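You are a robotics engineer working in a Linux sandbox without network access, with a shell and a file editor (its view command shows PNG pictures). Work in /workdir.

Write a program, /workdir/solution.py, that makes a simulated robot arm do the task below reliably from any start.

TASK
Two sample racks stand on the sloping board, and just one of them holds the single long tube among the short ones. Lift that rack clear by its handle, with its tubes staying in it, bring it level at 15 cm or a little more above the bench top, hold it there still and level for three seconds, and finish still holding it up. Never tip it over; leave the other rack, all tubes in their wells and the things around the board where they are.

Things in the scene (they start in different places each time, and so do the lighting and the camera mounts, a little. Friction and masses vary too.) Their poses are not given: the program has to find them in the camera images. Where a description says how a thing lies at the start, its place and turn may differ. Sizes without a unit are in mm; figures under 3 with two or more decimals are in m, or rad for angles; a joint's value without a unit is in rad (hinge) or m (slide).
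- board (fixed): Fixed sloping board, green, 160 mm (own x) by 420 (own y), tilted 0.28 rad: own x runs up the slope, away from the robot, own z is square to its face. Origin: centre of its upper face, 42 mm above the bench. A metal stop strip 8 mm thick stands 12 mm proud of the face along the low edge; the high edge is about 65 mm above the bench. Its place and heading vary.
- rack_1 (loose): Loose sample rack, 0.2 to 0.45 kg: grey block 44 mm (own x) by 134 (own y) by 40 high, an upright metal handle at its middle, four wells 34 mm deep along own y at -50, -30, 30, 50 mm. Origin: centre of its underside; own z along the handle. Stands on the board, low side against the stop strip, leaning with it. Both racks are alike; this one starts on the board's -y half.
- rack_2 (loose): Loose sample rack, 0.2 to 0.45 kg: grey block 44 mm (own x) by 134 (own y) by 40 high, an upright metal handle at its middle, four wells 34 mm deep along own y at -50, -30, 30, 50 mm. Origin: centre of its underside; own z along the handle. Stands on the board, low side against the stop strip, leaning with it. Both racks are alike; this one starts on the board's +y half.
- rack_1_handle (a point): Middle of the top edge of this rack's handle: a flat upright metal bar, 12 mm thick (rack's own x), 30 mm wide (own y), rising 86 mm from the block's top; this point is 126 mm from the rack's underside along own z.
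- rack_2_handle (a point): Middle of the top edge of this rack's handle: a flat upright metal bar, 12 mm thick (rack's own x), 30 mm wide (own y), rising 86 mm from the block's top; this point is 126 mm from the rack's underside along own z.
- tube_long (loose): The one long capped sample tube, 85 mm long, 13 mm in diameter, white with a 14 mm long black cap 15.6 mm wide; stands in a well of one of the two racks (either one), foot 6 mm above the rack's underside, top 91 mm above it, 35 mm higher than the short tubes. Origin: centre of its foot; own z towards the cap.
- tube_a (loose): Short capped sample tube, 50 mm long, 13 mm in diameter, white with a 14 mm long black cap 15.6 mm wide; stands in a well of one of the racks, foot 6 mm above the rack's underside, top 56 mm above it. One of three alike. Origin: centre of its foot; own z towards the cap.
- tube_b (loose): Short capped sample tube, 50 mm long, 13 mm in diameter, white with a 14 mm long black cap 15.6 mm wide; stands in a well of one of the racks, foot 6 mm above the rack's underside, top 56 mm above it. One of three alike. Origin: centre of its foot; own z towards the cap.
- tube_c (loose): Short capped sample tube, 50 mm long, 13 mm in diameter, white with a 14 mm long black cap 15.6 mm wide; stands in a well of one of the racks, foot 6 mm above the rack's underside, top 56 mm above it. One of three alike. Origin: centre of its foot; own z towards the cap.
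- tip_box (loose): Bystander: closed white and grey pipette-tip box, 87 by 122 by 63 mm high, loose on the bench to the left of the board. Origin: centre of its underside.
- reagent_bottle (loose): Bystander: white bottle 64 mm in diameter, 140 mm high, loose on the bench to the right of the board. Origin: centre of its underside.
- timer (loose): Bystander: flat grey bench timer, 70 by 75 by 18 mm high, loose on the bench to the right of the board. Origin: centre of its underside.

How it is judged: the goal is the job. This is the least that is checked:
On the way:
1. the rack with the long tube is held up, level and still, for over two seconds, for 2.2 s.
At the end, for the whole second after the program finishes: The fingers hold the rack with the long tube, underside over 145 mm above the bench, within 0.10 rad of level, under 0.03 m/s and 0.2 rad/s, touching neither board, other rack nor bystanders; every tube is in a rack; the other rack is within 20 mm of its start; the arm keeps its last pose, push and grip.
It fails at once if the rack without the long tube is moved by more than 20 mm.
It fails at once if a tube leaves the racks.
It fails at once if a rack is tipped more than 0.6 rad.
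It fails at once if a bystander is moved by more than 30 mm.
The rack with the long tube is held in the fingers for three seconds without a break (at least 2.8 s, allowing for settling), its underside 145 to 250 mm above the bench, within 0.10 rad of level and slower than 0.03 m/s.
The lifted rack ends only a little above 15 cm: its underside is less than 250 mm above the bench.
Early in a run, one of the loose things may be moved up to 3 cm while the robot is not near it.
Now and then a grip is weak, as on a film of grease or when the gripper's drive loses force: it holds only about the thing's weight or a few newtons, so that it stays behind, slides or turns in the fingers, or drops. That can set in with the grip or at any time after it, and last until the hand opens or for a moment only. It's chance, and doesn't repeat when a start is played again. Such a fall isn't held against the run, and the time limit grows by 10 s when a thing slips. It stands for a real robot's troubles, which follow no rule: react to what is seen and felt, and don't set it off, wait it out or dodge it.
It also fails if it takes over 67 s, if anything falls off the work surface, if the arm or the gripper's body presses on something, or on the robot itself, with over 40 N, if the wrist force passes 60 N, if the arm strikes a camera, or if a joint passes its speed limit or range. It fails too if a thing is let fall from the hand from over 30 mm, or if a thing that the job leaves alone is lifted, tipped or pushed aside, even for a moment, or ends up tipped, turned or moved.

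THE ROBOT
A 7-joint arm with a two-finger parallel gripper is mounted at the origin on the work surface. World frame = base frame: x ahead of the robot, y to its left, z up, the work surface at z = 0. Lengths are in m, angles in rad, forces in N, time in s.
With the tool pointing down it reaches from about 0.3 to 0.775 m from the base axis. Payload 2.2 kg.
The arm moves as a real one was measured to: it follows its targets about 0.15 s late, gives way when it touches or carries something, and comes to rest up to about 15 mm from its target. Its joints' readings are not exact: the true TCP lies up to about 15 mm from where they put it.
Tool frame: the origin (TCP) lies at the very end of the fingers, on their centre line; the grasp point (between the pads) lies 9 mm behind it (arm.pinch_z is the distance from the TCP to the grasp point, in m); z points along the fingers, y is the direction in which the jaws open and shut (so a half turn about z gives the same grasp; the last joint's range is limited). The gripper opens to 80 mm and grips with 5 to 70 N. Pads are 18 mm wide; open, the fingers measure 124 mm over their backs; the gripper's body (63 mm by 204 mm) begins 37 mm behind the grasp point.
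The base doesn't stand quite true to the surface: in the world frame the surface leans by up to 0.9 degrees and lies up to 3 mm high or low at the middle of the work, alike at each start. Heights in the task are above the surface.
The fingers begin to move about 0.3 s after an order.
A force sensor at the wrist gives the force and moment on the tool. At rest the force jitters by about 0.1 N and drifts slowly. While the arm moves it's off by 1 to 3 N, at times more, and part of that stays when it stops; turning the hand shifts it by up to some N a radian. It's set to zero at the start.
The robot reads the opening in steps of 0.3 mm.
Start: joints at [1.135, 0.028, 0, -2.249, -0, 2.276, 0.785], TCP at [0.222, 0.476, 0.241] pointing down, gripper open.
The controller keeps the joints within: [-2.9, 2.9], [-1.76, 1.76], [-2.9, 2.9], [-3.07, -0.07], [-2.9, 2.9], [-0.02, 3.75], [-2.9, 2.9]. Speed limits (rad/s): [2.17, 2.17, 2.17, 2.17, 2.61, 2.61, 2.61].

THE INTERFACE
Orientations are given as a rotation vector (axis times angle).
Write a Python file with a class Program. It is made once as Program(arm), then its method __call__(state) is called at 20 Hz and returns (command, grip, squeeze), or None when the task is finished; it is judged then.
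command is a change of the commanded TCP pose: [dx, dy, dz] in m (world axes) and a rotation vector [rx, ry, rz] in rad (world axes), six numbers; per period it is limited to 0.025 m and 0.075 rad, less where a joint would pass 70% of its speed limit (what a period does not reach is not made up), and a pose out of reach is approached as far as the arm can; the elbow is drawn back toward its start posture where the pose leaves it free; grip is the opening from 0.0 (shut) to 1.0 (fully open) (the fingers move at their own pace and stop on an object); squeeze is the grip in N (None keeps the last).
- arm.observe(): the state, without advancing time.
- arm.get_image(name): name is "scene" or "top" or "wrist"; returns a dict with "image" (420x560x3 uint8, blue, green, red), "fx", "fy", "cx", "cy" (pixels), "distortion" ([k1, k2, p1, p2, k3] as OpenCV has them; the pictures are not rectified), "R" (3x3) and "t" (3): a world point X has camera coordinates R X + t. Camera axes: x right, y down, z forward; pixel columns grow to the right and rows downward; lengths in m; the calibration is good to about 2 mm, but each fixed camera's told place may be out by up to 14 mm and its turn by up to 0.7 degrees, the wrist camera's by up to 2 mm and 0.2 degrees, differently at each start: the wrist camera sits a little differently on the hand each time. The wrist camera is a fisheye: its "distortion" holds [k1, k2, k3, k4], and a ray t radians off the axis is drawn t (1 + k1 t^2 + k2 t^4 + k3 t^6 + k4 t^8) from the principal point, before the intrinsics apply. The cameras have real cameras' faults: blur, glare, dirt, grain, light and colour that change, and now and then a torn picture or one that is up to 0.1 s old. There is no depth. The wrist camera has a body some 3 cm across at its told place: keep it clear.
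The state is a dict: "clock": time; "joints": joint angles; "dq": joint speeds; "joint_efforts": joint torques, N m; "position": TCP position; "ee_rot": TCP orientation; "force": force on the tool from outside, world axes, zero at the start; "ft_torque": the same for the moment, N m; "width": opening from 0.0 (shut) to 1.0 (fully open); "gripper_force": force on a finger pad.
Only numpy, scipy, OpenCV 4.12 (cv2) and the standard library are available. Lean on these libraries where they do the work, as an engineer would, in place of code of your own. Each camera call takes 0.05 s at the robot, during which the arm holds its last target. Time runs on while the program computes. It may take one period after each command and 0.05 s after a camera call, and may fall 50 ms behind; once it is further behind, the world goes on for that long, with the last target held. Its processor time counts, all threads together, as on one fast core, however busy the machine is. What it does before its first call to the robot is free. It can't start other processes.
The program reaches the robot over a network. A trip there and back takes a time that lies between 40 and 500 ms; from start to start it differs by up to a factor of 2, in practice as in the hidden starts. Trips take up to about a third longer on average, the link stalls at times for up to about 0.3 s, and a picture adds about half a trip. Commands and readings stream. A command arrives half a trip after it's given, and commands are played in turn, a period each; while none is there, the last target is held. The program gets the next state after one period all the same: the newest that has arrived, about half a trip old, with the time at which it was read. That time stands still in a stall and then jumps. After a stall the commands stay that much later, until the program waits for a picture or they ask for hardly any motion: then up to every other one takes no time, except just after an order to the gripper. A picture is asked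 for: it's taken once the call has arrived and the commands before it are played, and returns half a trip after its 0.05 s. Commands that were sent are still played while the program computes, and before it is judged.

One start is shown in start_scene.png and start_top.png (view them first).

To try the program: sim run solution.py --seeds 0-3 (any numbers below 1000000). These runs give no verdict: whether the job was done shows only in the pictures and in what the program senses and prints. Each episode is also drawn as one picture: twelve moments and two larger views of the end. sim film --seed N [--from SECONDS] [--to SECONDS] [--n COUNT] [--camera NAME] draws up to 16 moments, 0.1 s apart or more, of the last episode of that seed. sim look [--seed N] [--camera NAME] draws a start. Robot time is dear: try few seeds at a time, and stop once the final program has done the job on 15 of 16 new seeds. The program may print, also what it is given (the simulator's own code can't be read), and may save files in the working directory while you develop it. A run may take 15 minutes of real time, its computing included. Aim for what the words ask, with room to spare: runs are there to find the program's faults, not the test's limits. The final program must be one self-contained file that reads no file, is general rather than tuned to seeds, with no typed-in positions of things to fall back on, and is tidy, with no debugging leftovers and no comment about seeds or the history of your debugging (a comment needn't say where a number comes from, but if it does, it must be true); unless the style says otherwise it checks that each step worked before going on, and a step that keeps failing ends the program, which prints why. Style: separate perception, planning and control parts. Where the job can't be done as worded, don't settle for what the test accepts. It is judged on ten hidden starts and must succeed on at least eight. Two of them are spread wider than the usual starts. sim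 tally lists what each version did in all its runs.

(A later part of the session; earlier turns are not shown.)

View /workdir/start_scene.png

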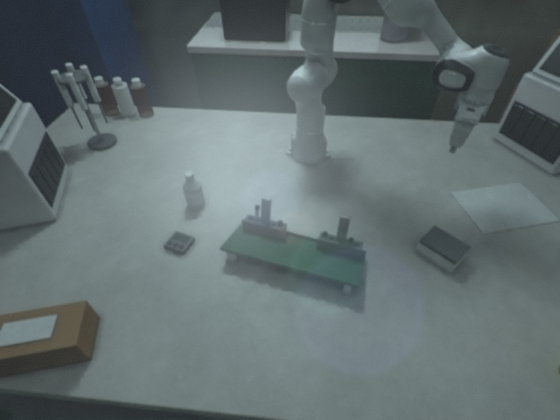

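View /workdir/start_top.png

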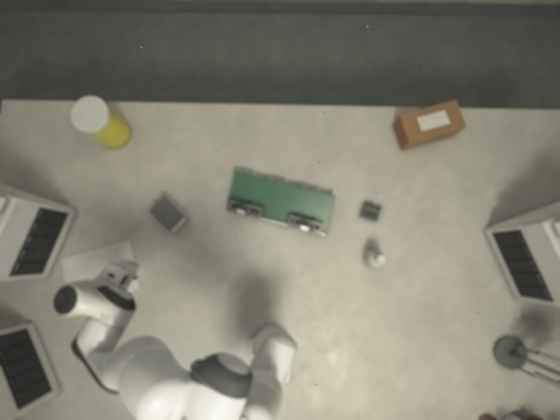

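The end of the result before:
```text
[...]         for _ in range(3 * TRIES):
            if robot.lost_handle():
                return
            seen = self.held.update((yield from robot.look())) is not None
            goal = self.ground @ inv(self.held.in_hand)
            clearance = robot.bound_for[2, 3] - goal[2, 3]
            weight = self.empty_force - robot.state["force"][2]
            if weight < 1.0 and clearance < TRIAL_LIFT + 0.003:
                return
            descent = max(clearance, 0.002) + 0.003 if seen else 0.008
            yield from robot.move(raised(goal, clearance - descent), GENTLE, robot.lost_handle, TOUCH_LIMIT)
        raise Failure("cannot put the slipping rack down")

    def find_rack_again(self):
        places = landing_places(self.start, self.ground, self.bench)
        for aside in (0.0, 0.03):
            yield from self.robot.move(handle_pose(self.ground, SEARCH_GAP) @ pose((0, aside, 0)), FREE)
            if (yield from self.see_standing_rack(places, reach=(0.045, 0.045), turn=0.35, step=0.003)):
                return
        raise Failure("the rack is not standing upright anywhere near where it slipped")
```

```bash
cd /workdir; sed -n 125,400p solution.py; awk 'length>120' solution.py
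```

```bash
cd /workdir; sim run solution.py --seeds 1000-1007
```

```text
    return np.array(list(itertools.product(xs, ys, box[1, 2:])))


WELL_RIMS = [edge for y in WELLS_Y for edge in box_edges(
    [[-WELL_HALF, y - WELL_HALF, BLOCK_TOP], [WELL_HALF, y + WELL_HALF, BLOCK_TOP]])]
RACK_OUTLINE = make_outline(box_edges(BLOCK) + box_edges(HANDLE) + WELL_RIMS, 0.004, (BLOCK, HANDLE))
BOARD_OUTLINE = make_outline(
    [((BOARD_HALF_X, -BOARD_HALF_Y, 0), (BOARD_HALF_X, BOARD_HALF_Y, 0))]
    + [((BOARD_HALF_X, y, 0), (-0.04, y, 0)) for y in (-BOARD_HALF_Y, BOARD_HALF_Y)], 0.006)


def outline_with_long_tube(well_y):
    """The rack's outline, less what the long tube may hide as it rocks in the well at well_y."""
    tube = np.array([[-0.011, well_y - 0.011, BLOCK_TOP + 0.005], [0.011, well_y + 0.011, LONG_CAP_Z + 0.008]])
    return RACK_OUTLINE._replace(solids=RACK_OUTLINE.solids + (tube,))


def hidden_by(box, eye, points):
    """Which points an axis-aligned box hides from the eye, all in the box's frame."""
    rays = points - eye
    rays = np.where(np.abs(rays) < 1e-9, 1e-9, rays)
    low, high = (box[0] - eye) / rays, (box[1] - eye) / rays
    enter, leave = np.minimum(low, high).max(axis=1), np.maximum(low, high).min(axis=1)
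    return (enter < np.minimum(leave, 1.0) - 0.003) & (leave > 0)


def hand_boxes(opening):
    """Boxes in the tool frame that cover the gripper's body and fingers as the wrist camera sees them."""
    gap = opening * STROKE / 2
    finger = [[[-0.012, gap - 0.001, -0.06], [0.012, gap + 0.014, 0.002]],
              [[-0.012, gap, -0.06], [0.012, gap + 0.026, -0.022]]]
    body = [[-0.032, -0.105, -0.12], [0.032, 0.105, -0.055]]
    return np.array([body] + finger + list(np.multiply(finger, (1, -1, 1))))


class View:
    """One picture, its camera model and the robot's state when it was taken."""

    def __init__(self, shot, state):
        self.state, self.tool = state, tool_pose(state)
        self.intrinsics = np.array([[shot["fx"], 0, shot["cx"]], [0, shot["fy"], shot["cy"]], [0, 0, 1]])
        self.distortion = np.asarray(shot["distortion"], float)
        self.from_world = np.eye(4)
        self.from_world[:3, :3], self.from_world[:3, 3] = shot["R"], shot["t"]
        self.eye = inv(self.from_world)[:3, 3]

        # Logarithms make contrasts independent of exposure and of the light's colour.
        smooth = cv2.GaussianBlur(shot["image"].astype(np.float32), (0, 0), 0.9)
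        blue, green, red = cv2.split(np.log(smooth + 0.08 * np.median(smooth) + 2))
        self.light = (blue + green + red) / 3
        self.greenness = np.minimum(*(green - other - np.median(green - other) for other in (red, blue)))
        colour = 1.5 * (green - (red + blue) / 2)
        self.gradients = cv2.merge([cv2.Sobel(layer, cv2.CV_32F, dx, 1 - dx, scale=0.25)
                                    for layer in (self.light, colour) for dx in (1, 0)])

    def project(self, points):
        local = transform(self.from_world, points.reshape(-1, 3))
        local[:, 2] = np.maximum(local[:, 2], 1e-3)
        if len(self.distortion) == 4:
            rays = (local[:, :2] / local[:, 2:])[None]
            pixels = cv2.fisheye.distortPoints(rays, self.intrinsics, self.distortion)
        else:
            pixels = cv2.projectPoints(local, np.zeros(3), np.zeros(3), self.intrinsics, self.distortion)[0]
        return pixels.reshape(points.shape[:-1] + (2,))

    @staticmethod
    def sample(layer, pixels):
        """A layer's values at a two-dimensional array of pixels; zero outside the picture."""
        return cv2.remap(layer, pixels.astype(np.float32), None, cv2.INTER_LINEAR)

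    def sees(self, points):
        """Which points are inside the picture and not behind the hand."""
        pixels = self.project(points)
        seen = np.all((pixels > 3) & (pixels < np.subtract(self.light.shape[::-1], 4)), axis=1)
        eye, local = transform(inv(self.tool), self.eye), transform(inv(self.tool), points)
        for box in hand_boxes(self.state["width"]):
            seen &= ~hidden_by(box, eye, local)
        return seen

    def sees_on(self, outline, frame, points):
        """Which of a thing's own points are in sight and not behind its solid parts."""
        seen = self.sees(transform(frame, points))
        for box in outline.solids:
            seen &= ~hidden_by(box, transform(inv(frame), self.eye), points)
        return seen

    def visible_edges(self, outline, frame):
        """The outline's visible samples, with their pixels and their normals in the picture."""
        seen = self.sees_on(outline, frame, outline.points)
        pixels = self.project(transform(frame, outline.points))[seen]
        along = self.project(transform(frame, outline.points + 0.001 * outline.tangents))[seen] - pixels
        return outline.points[seen], pixels, along[:, ::-1] * (1, -1) / norm(along, axis=1, keepdims=True)

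    def edge_strength(self, pixels, normals):
        """From 0 to 1: how clearly the picture changes across the given normals."""
        gradients = self.sample(self.gradients, pixels)
        across = gradients[..., 0::2] * normals[..., :1] + gradients[..., 1::2] * normals[..., 1:]
        along = gradients[..., 0::2] * normals[..., 1:] - gradients[..., 1::2] * normals[..., :1]
        contrast = np.maximum(norm(across, axis=-1) - 0.5 * norm(along, axis=-1), 0)
        return contrast / (contrast + EDGE_CONTRAST)

    def edge_pattern(self, pixels):
        """Edge direction and clarity as complex numbers, the same whichever side is the brighter."""
        gradients = self.sample(self.gradients, pixels)
        gradients = gradients[..., 0::2] + 1j * gradients[..., 1::2]
        return (gradients ** 2).sum(axis=-1) / ((np.abs(gradients) ** 2).sum(axis=-1) + EDGE_CONTRAST ** 2)


def fit_outline(view, outline, start, spread, windows):
    """Pull an outline onto the picture's edges.

    spread is how far each of the six pose values is expected to be from the start;
    windows are the search distances, in pixels, of the successive rounds.
    """
    def placed(shift):
        return start @ pose(*np.split(shift * spread, 2))

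    def misses(shift):
        return np.sum((view.project(transform(placed(shift), points)) - targets) * normals, axis=1)

    def residuals(shift):
        tolerance = max(1.5, window / 2)
        return np.r_[1.5 * weights * np.arctan(misses(shift) / tolerance), shift]

    best = np.zeros(6)
    for window in windows:
        points, pixels, normals = view.visible_edges(outline, placed(best))
        if len(points) < 30:
            return Fit(start, 0.0)
        offsets = span(window + 0.25, 0.25)
        profiles = view.edge_strength(pixels[:, None] + offsets[:, None] * normals[:, None], normals[:, None])
        inner, offsets = profiles[:, 1:-1], offsets[1:-1]
        peaks = inner * (inner >= profiles[:, :-2]) * (inner > profiles[:, 2:])
        chosen = np.argmax(peaks * np.exp(-0.5 * (offsets / window) ** 2), axis=1)
        weights = peaks[np.arange(len(points)), chosen]
        targets = pixels + offsets[chosen, None] * normals
        best = least_squares(residuals, best, max_nfev=5).x
    return Fit(placed(best), np.mean((np.abs(misses(best)) < 1.5) & (weights > 0.25)))


def match_board(view, plane, half_x, half_y, turns):
    """Best placement on the plane of a board-sized green patch, and how green it is (0 to 1)."""
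    cell, fully_green, rim_width = 0.006, 0.15, 0.025
    xs, ys = span(half_x, cell), span(half_y, cell)
    grid = np.stack(np.broadcast_arrays(xs[None, :], ys[:, None], 0.0), axis=-1)
    green = np.clip(view.sample(view.greenness, view.project(transform(plane, grid))) / fully_green, 0, 1)
    u, v = np.meshgrid(span(0.26, cell), span(0.26, cell))
    matches = []
    for turn in turns:
        x, y = np.cos(turn) * u + np.sin(turn) * v, np.cos(turn) * v - np.sin(turn) * u
        beyond_edge = np.maximum(np.abs(x) - BOARD_HALF_X, np.abs(y) - BOARD_HALF_Y)
        face = (beyond_edge < 0) & (x > SEAT_X + BLOCK[1, 0])
        rim = (beyond_edge > 0) & (beyond_edge < rim_width)
        kernel = (face / face.sum() - rim / rim.sum()).astype(np.float32)
        _, score, _, (i, j) = cv2.minMaxLoc(cv2.filter2D(green, -1, kernel, borderType=cv2.BORDER_CONSTANT))
        matches.append((score, xs[i], ys[j], turn))
    score, x, y, turn = max(matches)
    return Fit(levelled(plane @ pose((x, y, 0), (0, 0, turn)), plane[2, 3]) @ pose(rotvec=(0, -SLOPE, 0)), score)


def spot_board(view):
    """Rough pose of the board from a fixed camera, searched for all over the arm's reach."""
    fit = match_board(view, pose((0.55, 0, BOARD_HEIGHT)), 0.4, 0.6, span(1.2, 0.05))
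    return fit.pose if fit.support > 0.2 else None


def find_board(view, guess):
    """Pose of the board from a wrist picture."""
    rough = match_board(view, guess, 0.2, 0.32, span(0.2, 0.025)).pose
    starts = [guess] + [rough @ pose((0, y, 0)) for y in (-0.015, 0, 0.015)]
    spread = (0.012, 0.02, 0.01, 0.01, 0.01, 0.05)
    fit = max((fit_outline(view, BOARD_OUTLINE, start, spread, (14, 7, 3, 2)) for start in starts),
              key=lambda fit: fit.support)
    return fit.pose if fit.support > MIN_SUPPORT else None


def find_rack(view, outline, guesses, reach, turn, step=0.002):
    """Pose of a rack that stands within reach (own x, y) and turn of one of the guesses."""
    shifts = np.array(list(itertools.product(span(reach[0], step), span(reach[1], step), [0.0])))
    placements = []
    for guess, angle in itertools.product(guesses, span(turn, 0.05)):
        turned = guess @ pose(rotvec=(0, 0, angle))
        points, _, normals = view.visible_edges(outline, turned)
        if len(points) >= 60:
            pixels = view.project(transform(turned, points[::2] + shifts[:, None]))
            scores = view.edge_strength(pixels, normals[::2]).mean(axis=1)
            placements.append((scores.max(), turned @ pose(shifts[scores.argmax()])))
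    placements.sort(key=lambda placement: -placement[0])
    spread = (0.004, 0.004, 0.002, 0.005, 0.005, 0.03)
    fits = [fit_outline(view, outline, start, spread, (4, 3, 2)) for _, start in placements[:2]]
    if not fits:
        return None
    fit = max(fits, key=lambda fit: fit.support)
    as_expected = separation(fit.pose, guesses[0])[0] < 0.008
    return fit.pose if fit.support > (MIN_SUPPORT_AS_EXPECTED if as_expected else MIN_SUPPORT) else None


def find_rack_on_half(view, board, side):
    """Pose of the rack on the board's +y (side 1) or -y (side -1) half."""
    guesses = [board @ pose((SEAT_X + 0.01, side * y, 0)) for y in (0.07, 0.11, 0.15)]
    return find_rack(view, RACK_OUTLINE, guesses, (0.022, 0.022), 0.1)


class HeldRack:
    """Follows the rack in the fingers by comparing wrist pictures with the one taken at the grasp.

    Between flat pads the rack can do two things: slide along its handle and swing about the pads.
    """

    def __init__(self, view, outline, rack):
        """view is the picture after closing, and rack the pose in which the rack stood before."""
        # Closing centres the handle and turns it flat against the pads.
        handle_top = transform(inv(view.tool) @ rack, (0, 0, HANDLE_TOP)) * (1, 0, 1)
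        square = inv(pose((0, 0, HANDLE_TOP)) @ JAWS_ON_FLATS)
        swing = rotvec_of(inv(view.tool) @ rack @ inv(square))[1]
        clamped = view.tool @ pose(handle_top, (0, swing, 0)) @ square
        rack = fit_outline(view, outline, clamped, (0.002, 0.002, 0.0005, 0.002, 0.002, 0.005), (4, 3, 2)).pose
        self.at_grasp = self.in_hand = inv(view.tool) @ rack
        self.slide = self.swing = 0.0

        # Remember how the top edges look, each weighted by how far a small slide or swing moves it.
        points = np.vstack([top_face(BLOCK, 0.001), top_face(HANDLE, 0.0005)])
        points = points[view.sees_on(outline, rack, points) & (KDTree(outline.points).query(points)[0] < 0.0025)]
        pixels, slid, swung = (view.project(transform(rack, points + shift)) @ (1, 1j)
                               for shift in ((0, 0, 0), (0, 0, -0.001), (0, 0.00015, 0)))
        pattern = view.edge_pattern(view.project(transform(rack, points))[None])[0]
        across = np.exp(-0.5j * np.angle(pattern))
        weights = np.minimum(np.hypot(((slid - pixels) * across).real, ((swung - pixels) * across).real), 0.5)
        best = np.argsort(-np.abs(pattern) ** 2 * weights)[:600]
        self.points, self.weights, self.pattern = points[best], weights[best], (pattern * weights)[best]

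    def after(self, slide, swing):
        """The rack's pose in the tool frame after the given slide and swing."""
        pads = pose((0, 0, -PINCH))
        return pads @ pose(rotvec=(0, swing, 0)) @ inv(pads) @ self.at_grasp @ pose((0, 0, -slide))

    def best_match(self, view, slides, swings):
        """The best (correlation, slide, swing) on a grid."""
        slid = self.points - np.outer(slides, (0, 0, 1))[:, None]
        matches = []
        for swing in swings:
            pixels = view.project(transform(view.tool @ self.after(0.0, swing), slid))
            seen = view.edge_pattern(pixels) * self.weights
            scores = (seen @ self.pattern.conj()).real / (norm(seen, axis=1) * norm(self.pattern) + 1e-6)
            matches.append((scores.max(), slides[scores.argmax()], swing))
        return max(matches)

    def update(self, view):
        """Measure slide and swing; return the rack's pose, or None if it isn't recognised."""
        _, slide, swing = self.best_match(view, np.arange(-0.002, 0.035, 0.002), span(0.3, 0.015))
        likeness, slide, swing = self.best_match(view, slide + span(0.002, 0.00025), swing + span(0.014, 0.002))
        if likeness < MIN_LIKENESS:
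            return None
        self.slide, self.swing, self.in_hand = slide, swing, self.after(slide, swing)
        return view.tool @ self.in_hand


def long_tube_evidence(view, rack):
    """For each well: how much darker than its surroundings the place of a long tube's cap is (log ratio)."""
    eye = transform(inv(rack), view.eye)
    arc = np.linspace(-0.2, np.pi + 0.2, 15)
    evidence = np.zeros(len(WELLS_Y))
    for well, y in enumerate(WELLS_Y):
        centre = np.array([0, y, LONG_CAP_Z])
        sight = (centre - eye) / norm(centre - eye)
        right = np.cross(sight, (0, 0, 1))
        right /= norm(right)
        up = np.cross(right, sight)
        cap = centre + 0.004 * np.array([i * right + j * up for i in (-1, 0, 1) for j in (-1, 0, 1)])
        around = centre + 0.013 * np.outer(np.cos(arc), right) + 0.016 * np.outer(np.sin(arc), up)
        levels = []
        for points in (cap, around):
            # Prolonging the rays also leaves out points that have the rack behind them.
            clear = view.sees(transform(rack, points))
            for box in RACK_OUTLINE.solids:
                clear &= ~hidden_by(box, eye, 2 * points - eye)
```

```text
seed 1000: ran (26.42 s, 1.62 s of it while the program computed)
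  peaks (forces smoothed over 0.04 s; joint_speed as a share of its limit): {'wrist_N': 4.23, 'joint_speed': 0.38}
  printed:
      7.3 s  the long tube is on the board's -y half (evidence 2.00 against 0.13)
     15.7 s  grasped the handle
     24.9 s  held for 3.4 s at 172 mm, 0.007 rad from level
seed 1001: ran (27.32 s, 1.48 s of it while the program computed)
  peaks (forces smoothed over 0.04 s; joint_speed as a share of its limit): {'wrist_N': 3.47, 'joint_speed': 0.58}
  printed:
      7.7 s  the long tube is on the board's -y half (evidence 1.80 against 0.02)
     16.1 s  grasped the handle
     25.8 s  held for 3.4 s at 171 mm, 0.008 rad from level
seed 1002: ran (25.28 s, 1.57 s of it while the program computed)
  peaks (forces smoothed over 0.04 s; joint_speed as a share of its limit): {'wrist_N': 6.13, 'joint_speed': 0.27}
  printed:
      6.3 s  the long tube is on the board's +y half (evidence 1.31 against 0.21)
     14.4 s  grasped the handle
     23.8 s  held for 3.4 s at 170 mm, 0.006 rad from level
seed 1003: ran (25.12 s, 1.38 s of it while the program computed)
  peaks (forces smoothed over 0.04 s; joint_speed as a share of its limit): {'wrist_N': 3.87, 'joint_speed': 0.53}
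  printed:
      7.0 s  the long tube is on the board's +y half (evidence 1.48 against 0.00)
     14.0 s  grasped the handle
     23.6 s  held for 3.4 s at 170 mm, 0.009 rad from level
seed 1004: ran (27.34 s, 1.41 s of it while the program computed)
  peaks (forces smoothed over 0.04 s; joint_speed as a share of its limit): {'wrist_N': 5.3, 'joint_speed': 0.32}
  printed:
      6.7 s  the long tube is on the board's +y half (evidence 1.91 against 0.00)
     15.8 s  grasped the handle
     25.8 s  held for 3.4 s at 171 mm, 0.007 rad from level
seed 1005: ran (25.7 s, 1.37 s of it while the program computed)
  peaks (forces smoothed over 0.04 s; joint_speed as a share of its limit): {'wrist_N': 3.53, 'joint_speed': 0.41}
  printed:
      5.8 s  the long tube is on the board's -y half (evidence 1.26 against 0.09)
     14.4 s  grasped the handle
     24.2 s  held for 3.4 s at 169 mm, 0.006 rad from level
seed 1006: ran (25.87 s, 1.57 s of it while the program computed)
  peaks (forces smoothed over 0.04 s; joint_speed as a share of its limit): {'wrist_N': 3.9, 'joint_speed': 0.42}
  printed:
      6.5 s  the long tube is on the board's -y half (evidence 1.47 against 0.01)
     14.8 s  grasped the handle
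     24.4 s  held for 3.4 s at 172 mm, 0.007 rad from level
seed 1007: ran (27.32 s, 1.37 s of it while the program computed)
  peaks (forces smoothed over 0.04 s; joint_speed as a share of its limit): {'wrist_N': 8.8, 'joint_speed': 0.64}
  printed:
      6.6 s  the long tube is on the board's -y half (evidence 1.71 against 0.04)
     16.4 s  grasped the handle
     25.8 s  held for 3.4 s at 170 mm, 0.008 rad from level
seed 1000 drawn, picture: /workdir/pics/film_29_1000.png
seed 1001 drawn, picture: /workdir/pics/film_29_1001.png
seed 1002 drawn, picture: /workdir/pics/film_29_1002.png
seed 1003 drawn, picture: /workdir/pics/film_29_1003.png
seed 1004 drawn, picture: /workdir/pics/film_29_1004.png
seed 1005 drawn, picture: /workdir/pics/film_29_1005.png
seed 1006 drawn, picture: /workdir/pics/film_29_1006.png
seed 1007 drawn, picture: /workdir/pics/film_29_1007.png
8 run
```

```bash
cd /workdir; sim run solution.py --seeds 1008-1015; sim tally | tail -3; python3 - <<'E'
import cv2,glob,numpy as np
ims=[]
for s in range(1000,1016):
    im=cv2.imread(sorted(glob.glob(f'pics/film_*_{s}.png'))[-1])
    t=np.hstack([cv2.resize(im[20:205,60:260],(277,256)),cv2.resize(im[470:655,960:1160],(277,256)),im[760:1016,220:460]])
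    cv2.putText(t,str(s),(5,20),0,0.7,(0,255,255),2); ims.append(cv2.convertScaleAbs(t,alpha=1.4))
for k in (0,1): cv2.imwrite(f'pics/final{k}.png',np.vstack([np.hstack(ims[i:i+2]) for i in range(8*k,8*k+8,2)]))
E
```

View /workdir/pics/final0.png

View /workdir/pics/final1.png

```text
seed 1008: ran (27.82 s, 1.91 s of it while the program computed)
  peaks (forces smoothed over 0.04 s; joint_speed as a share of its limit): {'wrist_N': 5.38, 'joint_speed': 0.5}
  printed:
      6.8 s  the long tube is on the board's -y half (evidence 1.71 against 0.01)
     14.7 s  grasped the handle
     26.4 s  held for 3.4 s at 170 mm, 0.003 rad from level
seed 1009: ran (26.38 s, 1.69 s of it while the program computed)
  peaks (forces smoothed over 0.04 s; joint_speed as a share of its limit): {'wrist_N': 5.3, 'joint_speed': 0.51}
  printed:
      6.8 s  the long tube is on the board's -y half (evidence 1.95 against 0.00)
     15.2 s  grasped the handle
     24.9 s  held for 3.4 s at 170 mm, 0.005 rad from level
seed 1010: ran (24.74 s, 1.48 s of it while the program computed)
  peaks (forces smoothed over 0.04 s; joint_speed as a share of its limit): {'wrist_N': 3.81, 'joint_speed': 0.51}
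  printed:
      6.3 s  the long tube is on the board's -y half (evidence 2.00 against 0.02)
     14.1 s  grasped the handle
     23.3 s  held for 3.4 s at 171 mm, 0.005 rad from level
seed 1011: ran (26.47 s, 1.47 s of it while the program computed)
  peaks (forces smoothed over 0.04 s; joint_speed as a share of its limit): {'wrist_N': 6.26, 'joint_speed': 0.38}
  printed:
      6.9 s  the long tube is on the board's -y half (evidence 1.88 against 0.00)
     15.5 s  grasped the handle
     25.0 s  held for 3.4 s at 172 mm, 0.007 rad from level
seed 1012: ran (26.27 s, 1.4 s of it while the program computed)
  peaks (forces smoothed over 0.04 s; joint_speed as a share of its limit): {'wrist_N': 3.51, 'joint_speed': 0.26}
  printed:
      6.6 s  the long tube is on the board's +y half (evidence 1.75 against 0.00)
     15.1 s  grasped the handle
     24.8 s  held for 3.4 s at 171 mm, 0.009 rad from level
seed 1013: ran (27.73 s, 1.31 s of it while the program computed)
  peaks (forces smoothed over 0.04 s; joint_speed as a share of its limit): {'wrist_N': 4.21, 'joint_speed': 0.32}
  printed:
      7.2 s  the long tube is on the board's +y half (evidence 1.12 against 0.35)
     16.2 s  grasped the handle
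     26.2 s  held for 3.4 s at 171 mm, 0.013 rad from level
seed 1014: ran (25.71 s, 1.54 s of it while the program computed)
  peaks (forces smoothed over 0.04 s; joint_speed as a share of its limit): {'wrist_N': 5.31, 'joint_speed': 0.29}
  printed:
      6.8 s  the long tube is on the board's +y half (evidence 1.31 against 0.15)
     14.9 s  grasped the handle
     24.2 s  held for 3.4 s at 170 mm, 0.005 rad from level
seed 1015: ran (27.02 s, 1.41 s of it while the program computed)
  peaks (forces smoothed over 0.04 s; joint_speed as a share of its limit): {'wrist_N': 7.02, 'joint_speed': 0.36}
  printed:
      6.7 s  the long tube is on the board's -y half (evidence 1.95 against 0.04)
     15.6 s  grasped the handle
     25.5 s  held for 3.4 s at 171 mm, 0.004 rad from level
seed 1008 drawn, picture: /workdir/pics/film_37_1008.png
seed 1009 drawn, picture: /workdir/pics/film_37_1009.png
seed 1010 drawn, picture: /workdir/pics/film_37_1010.png
seed 1011 drawn, picture: /workdir/pics/film_37_1011.png
seed 1012 drawn, picture: /workdir/pics/film_37_1012.png
seed 1013 drawn, picture: /workdir/pics/film_37_1013.png
seed 1014 drawn, picture: /workdir/pics/film_37_1014.png
seed 1015 drawn, picture: /workdir/pics/film_37_1015.png
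8 run
version 10, dev/runE.py: 1 runs, on seeds 44; peak wrist force 6 N, highest fall 100 mm, largest shift of a thing to be left alone 0 mm
version 11, dev/runD.py: 1 runs, on seeds 43; peak wrist force 6 N, highest fall 3 mm, largest shift of a thing to be left alone 0 mm
version 12, solution.py as it stands: 16 runs, on seeds 1000-1015; peak wrist force 9 N, highest fall 0 mm, largest shift of a thing to be left alone 0 mm
```

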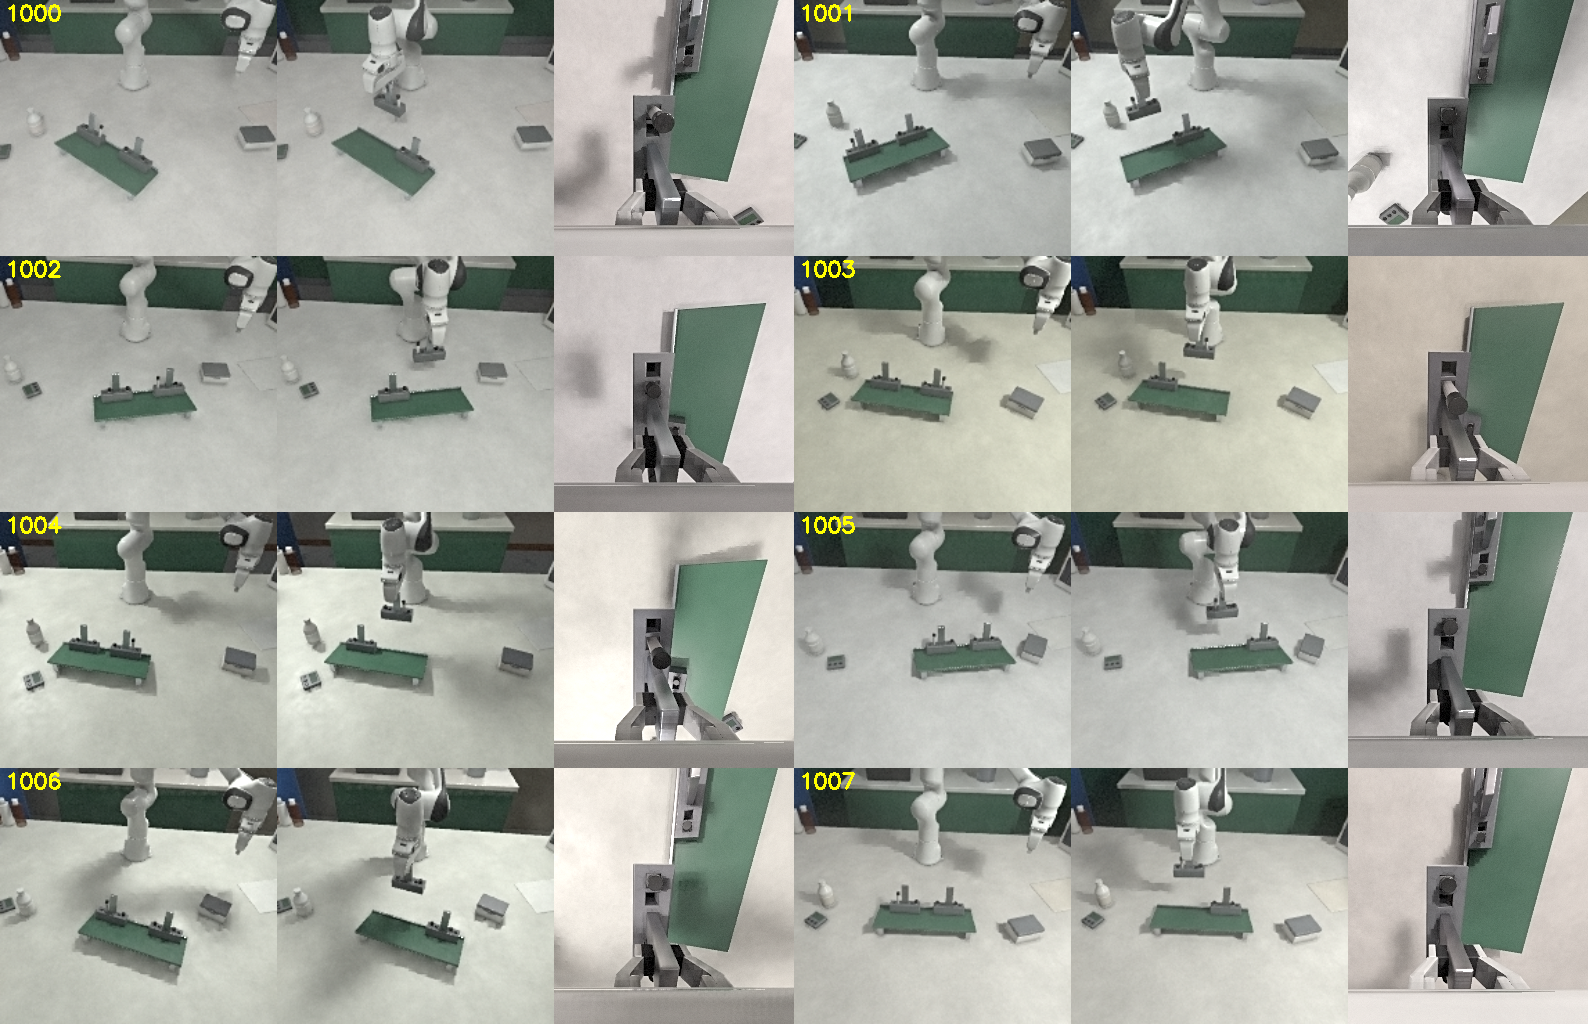

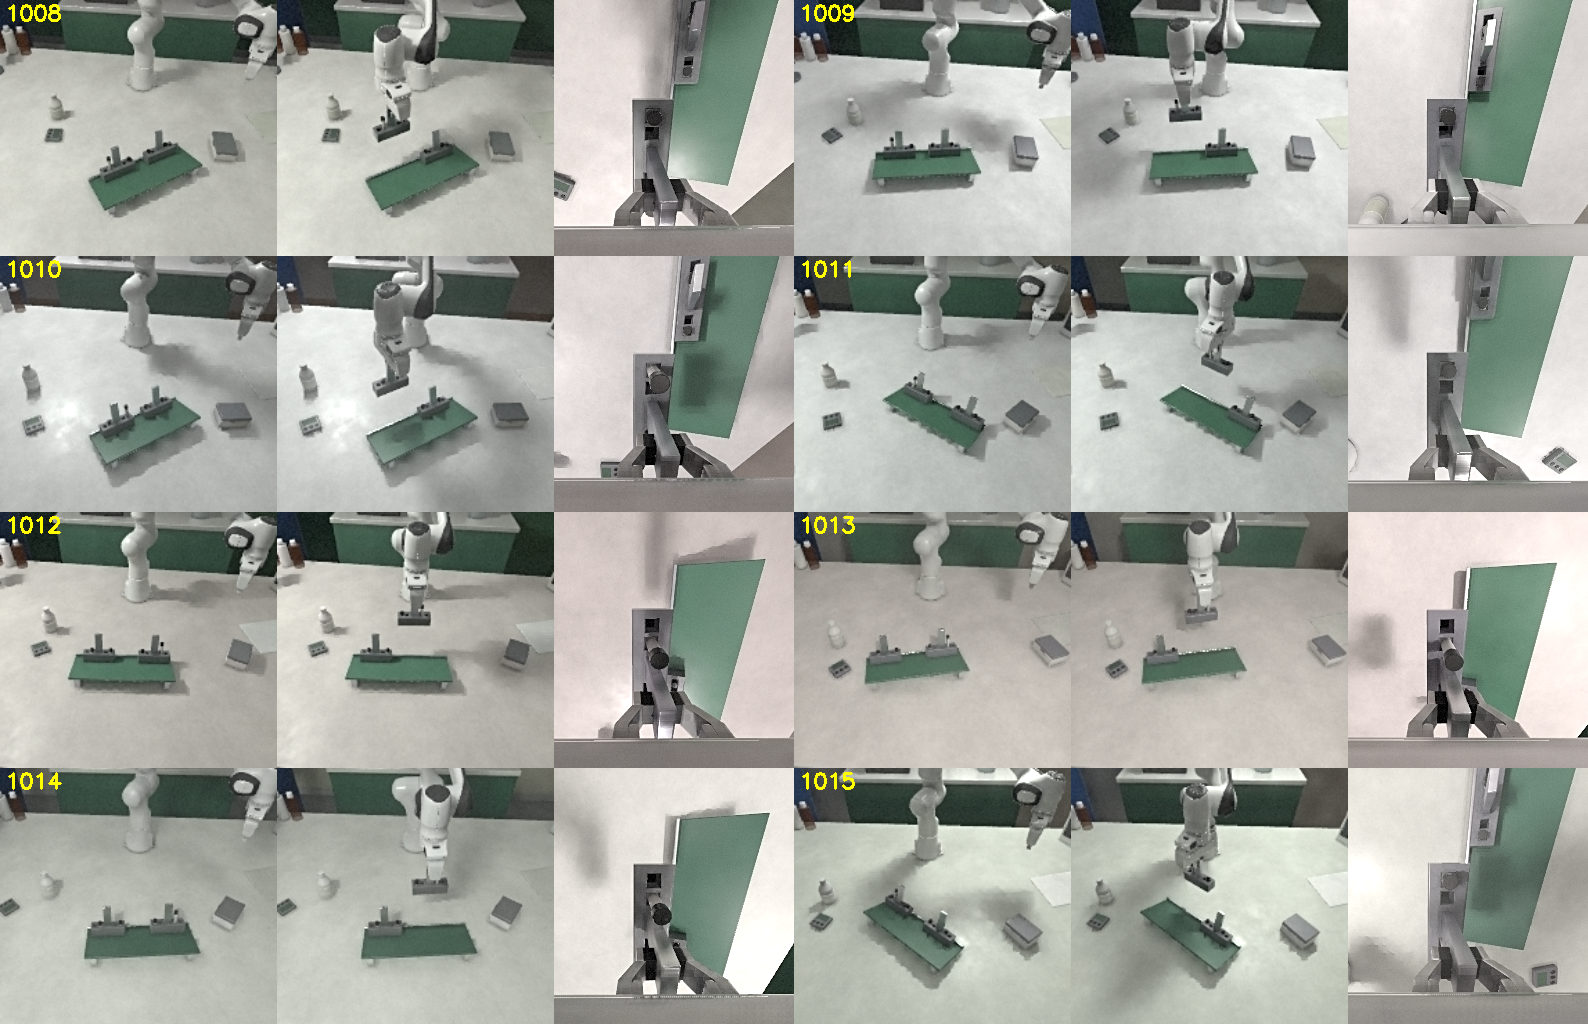

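```bash
cd /workdir; python3 - <<'E'
import cv2,subprocess,numpy as np
ims=[]
for s,t in ((1002,25),(1006,25.5),(1007,27),(1011,26),(1015,26.5),(44,40.5)):
    p=subprocess.run(f"sim film --seed {s} --from {t} --to {t} --n 1 --camera scene",shell=True,capture_output=True,text=True).stdout.split()[-1]
    im=cv2.imread(p); h,w=im.shape[:2]; print(im.shape)
    c=cv2.resize(cv2.convertScaleAbs(im[int(.25*h):int(.8*h),int(.33*w):int(.74*w)],alpha=1.5),(600,600),interpolation=cv2.INTER_CUBIC); cv2.putText(c,str(s),(5,25),0,0.8,(0,255,255),2); ims.append(c)
cv2.imwrite('pics/check.png',np.vstack([np.hstack(ims[:3]),np.hstack(ims[3:])]))
E
```

View /workdir/pics/check.png

```text
(450, 1200, 3)
(450, 1200, 3)
(450, 1200, 3)
(450, 1200, 3)
(450, 1200, 3)
(450, 1200, 3)
```

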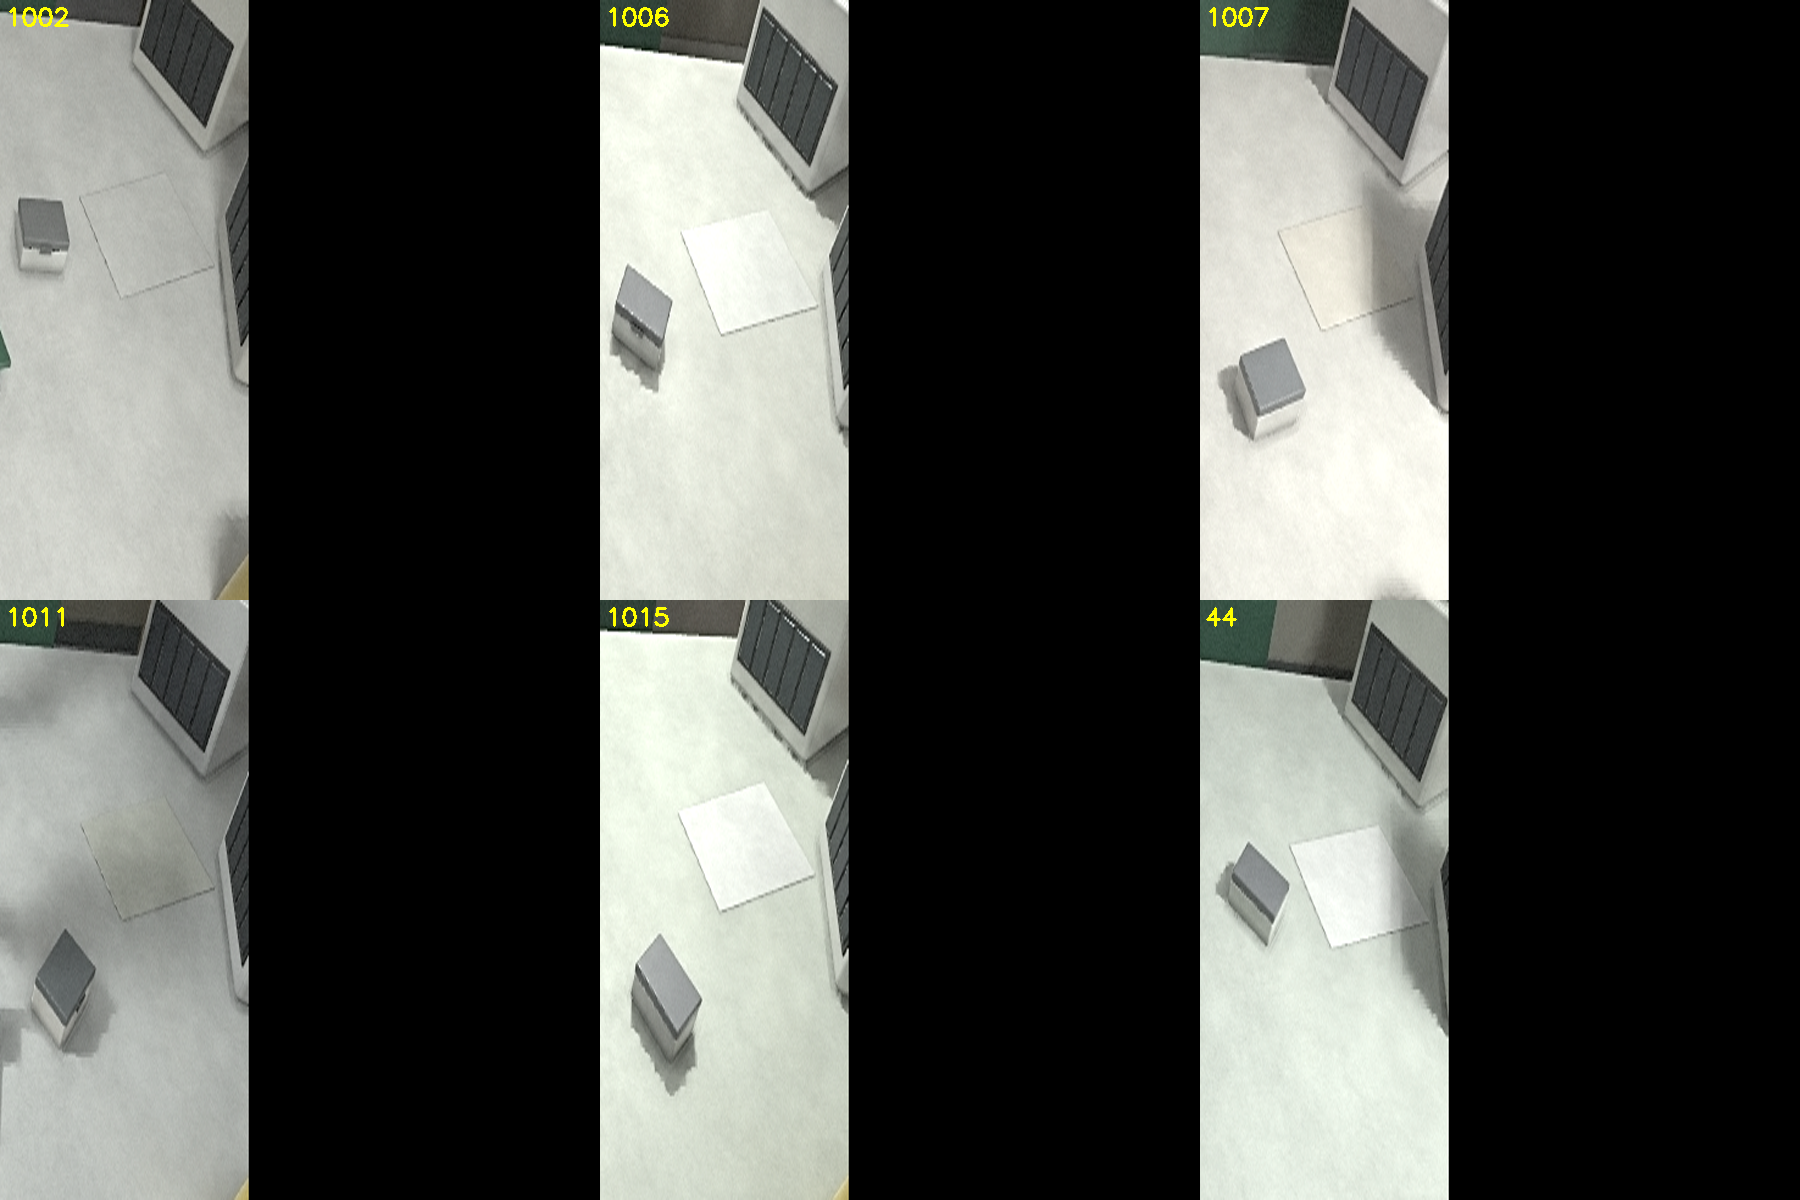

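```bash
cd /workdir; python3 - <<'E'
import cv2,glob,numpy as np
ims=[]
for s in (1002,1006,1007,1011,1015,44):
    im=cv2.imread(sorted(glob.glob(f'pics/part_*_{s}.png'))[-1])
    c=cv2.resize(cv2.convertScaleAbs(im[130:340,200:410],alpha=1.5),(630,630),interpolation=cv2.INTER_CUBIC); cv2.putText(c,str(s),(5,25),0,0.8,(0,255,255),2); ims.append(c)
cv2.imwrite('pics/check.png',np.vstack([np.hstack(ims[:3]),np.hstack(ims[3:])]))
E
```

View /workdir/pics/check.png

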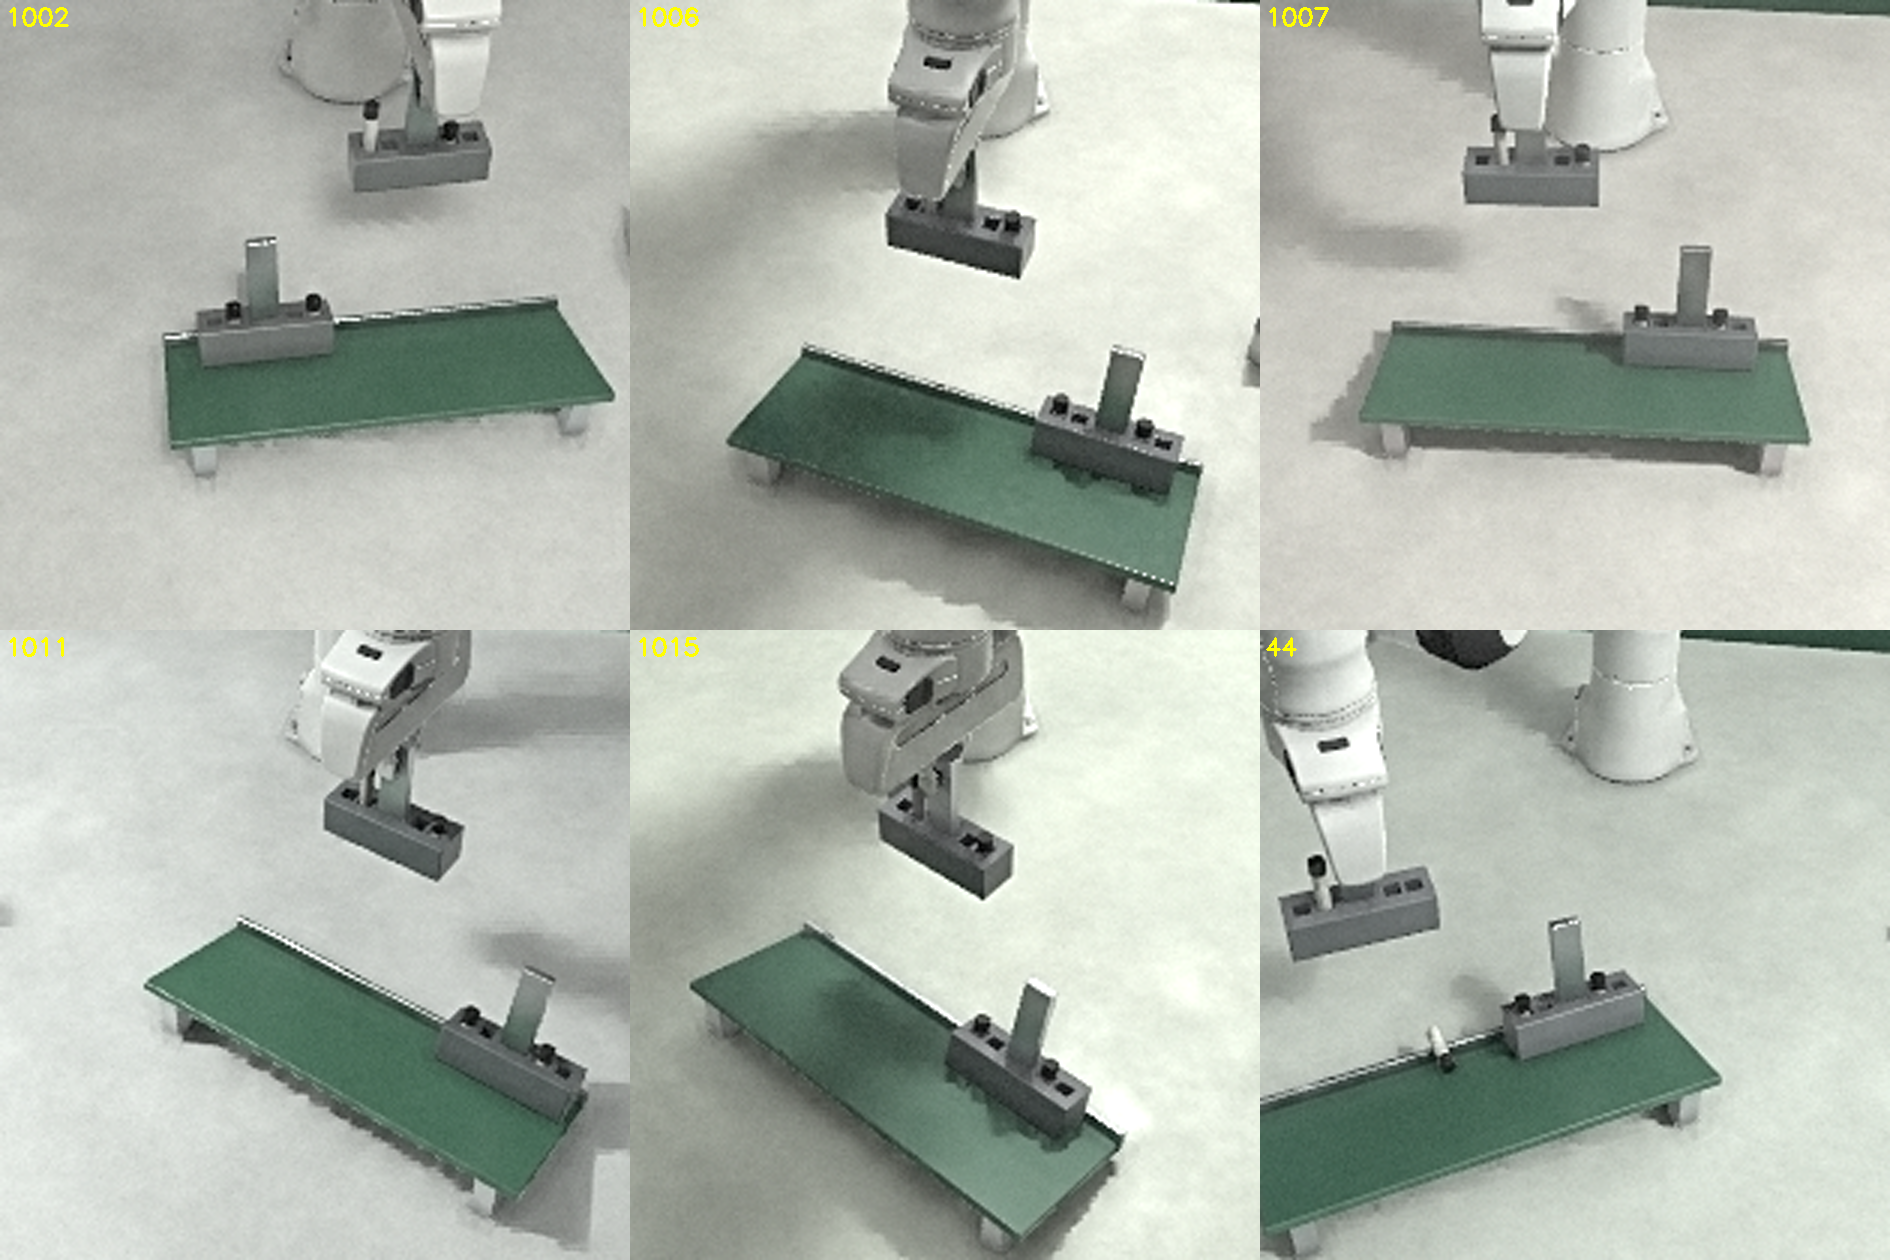

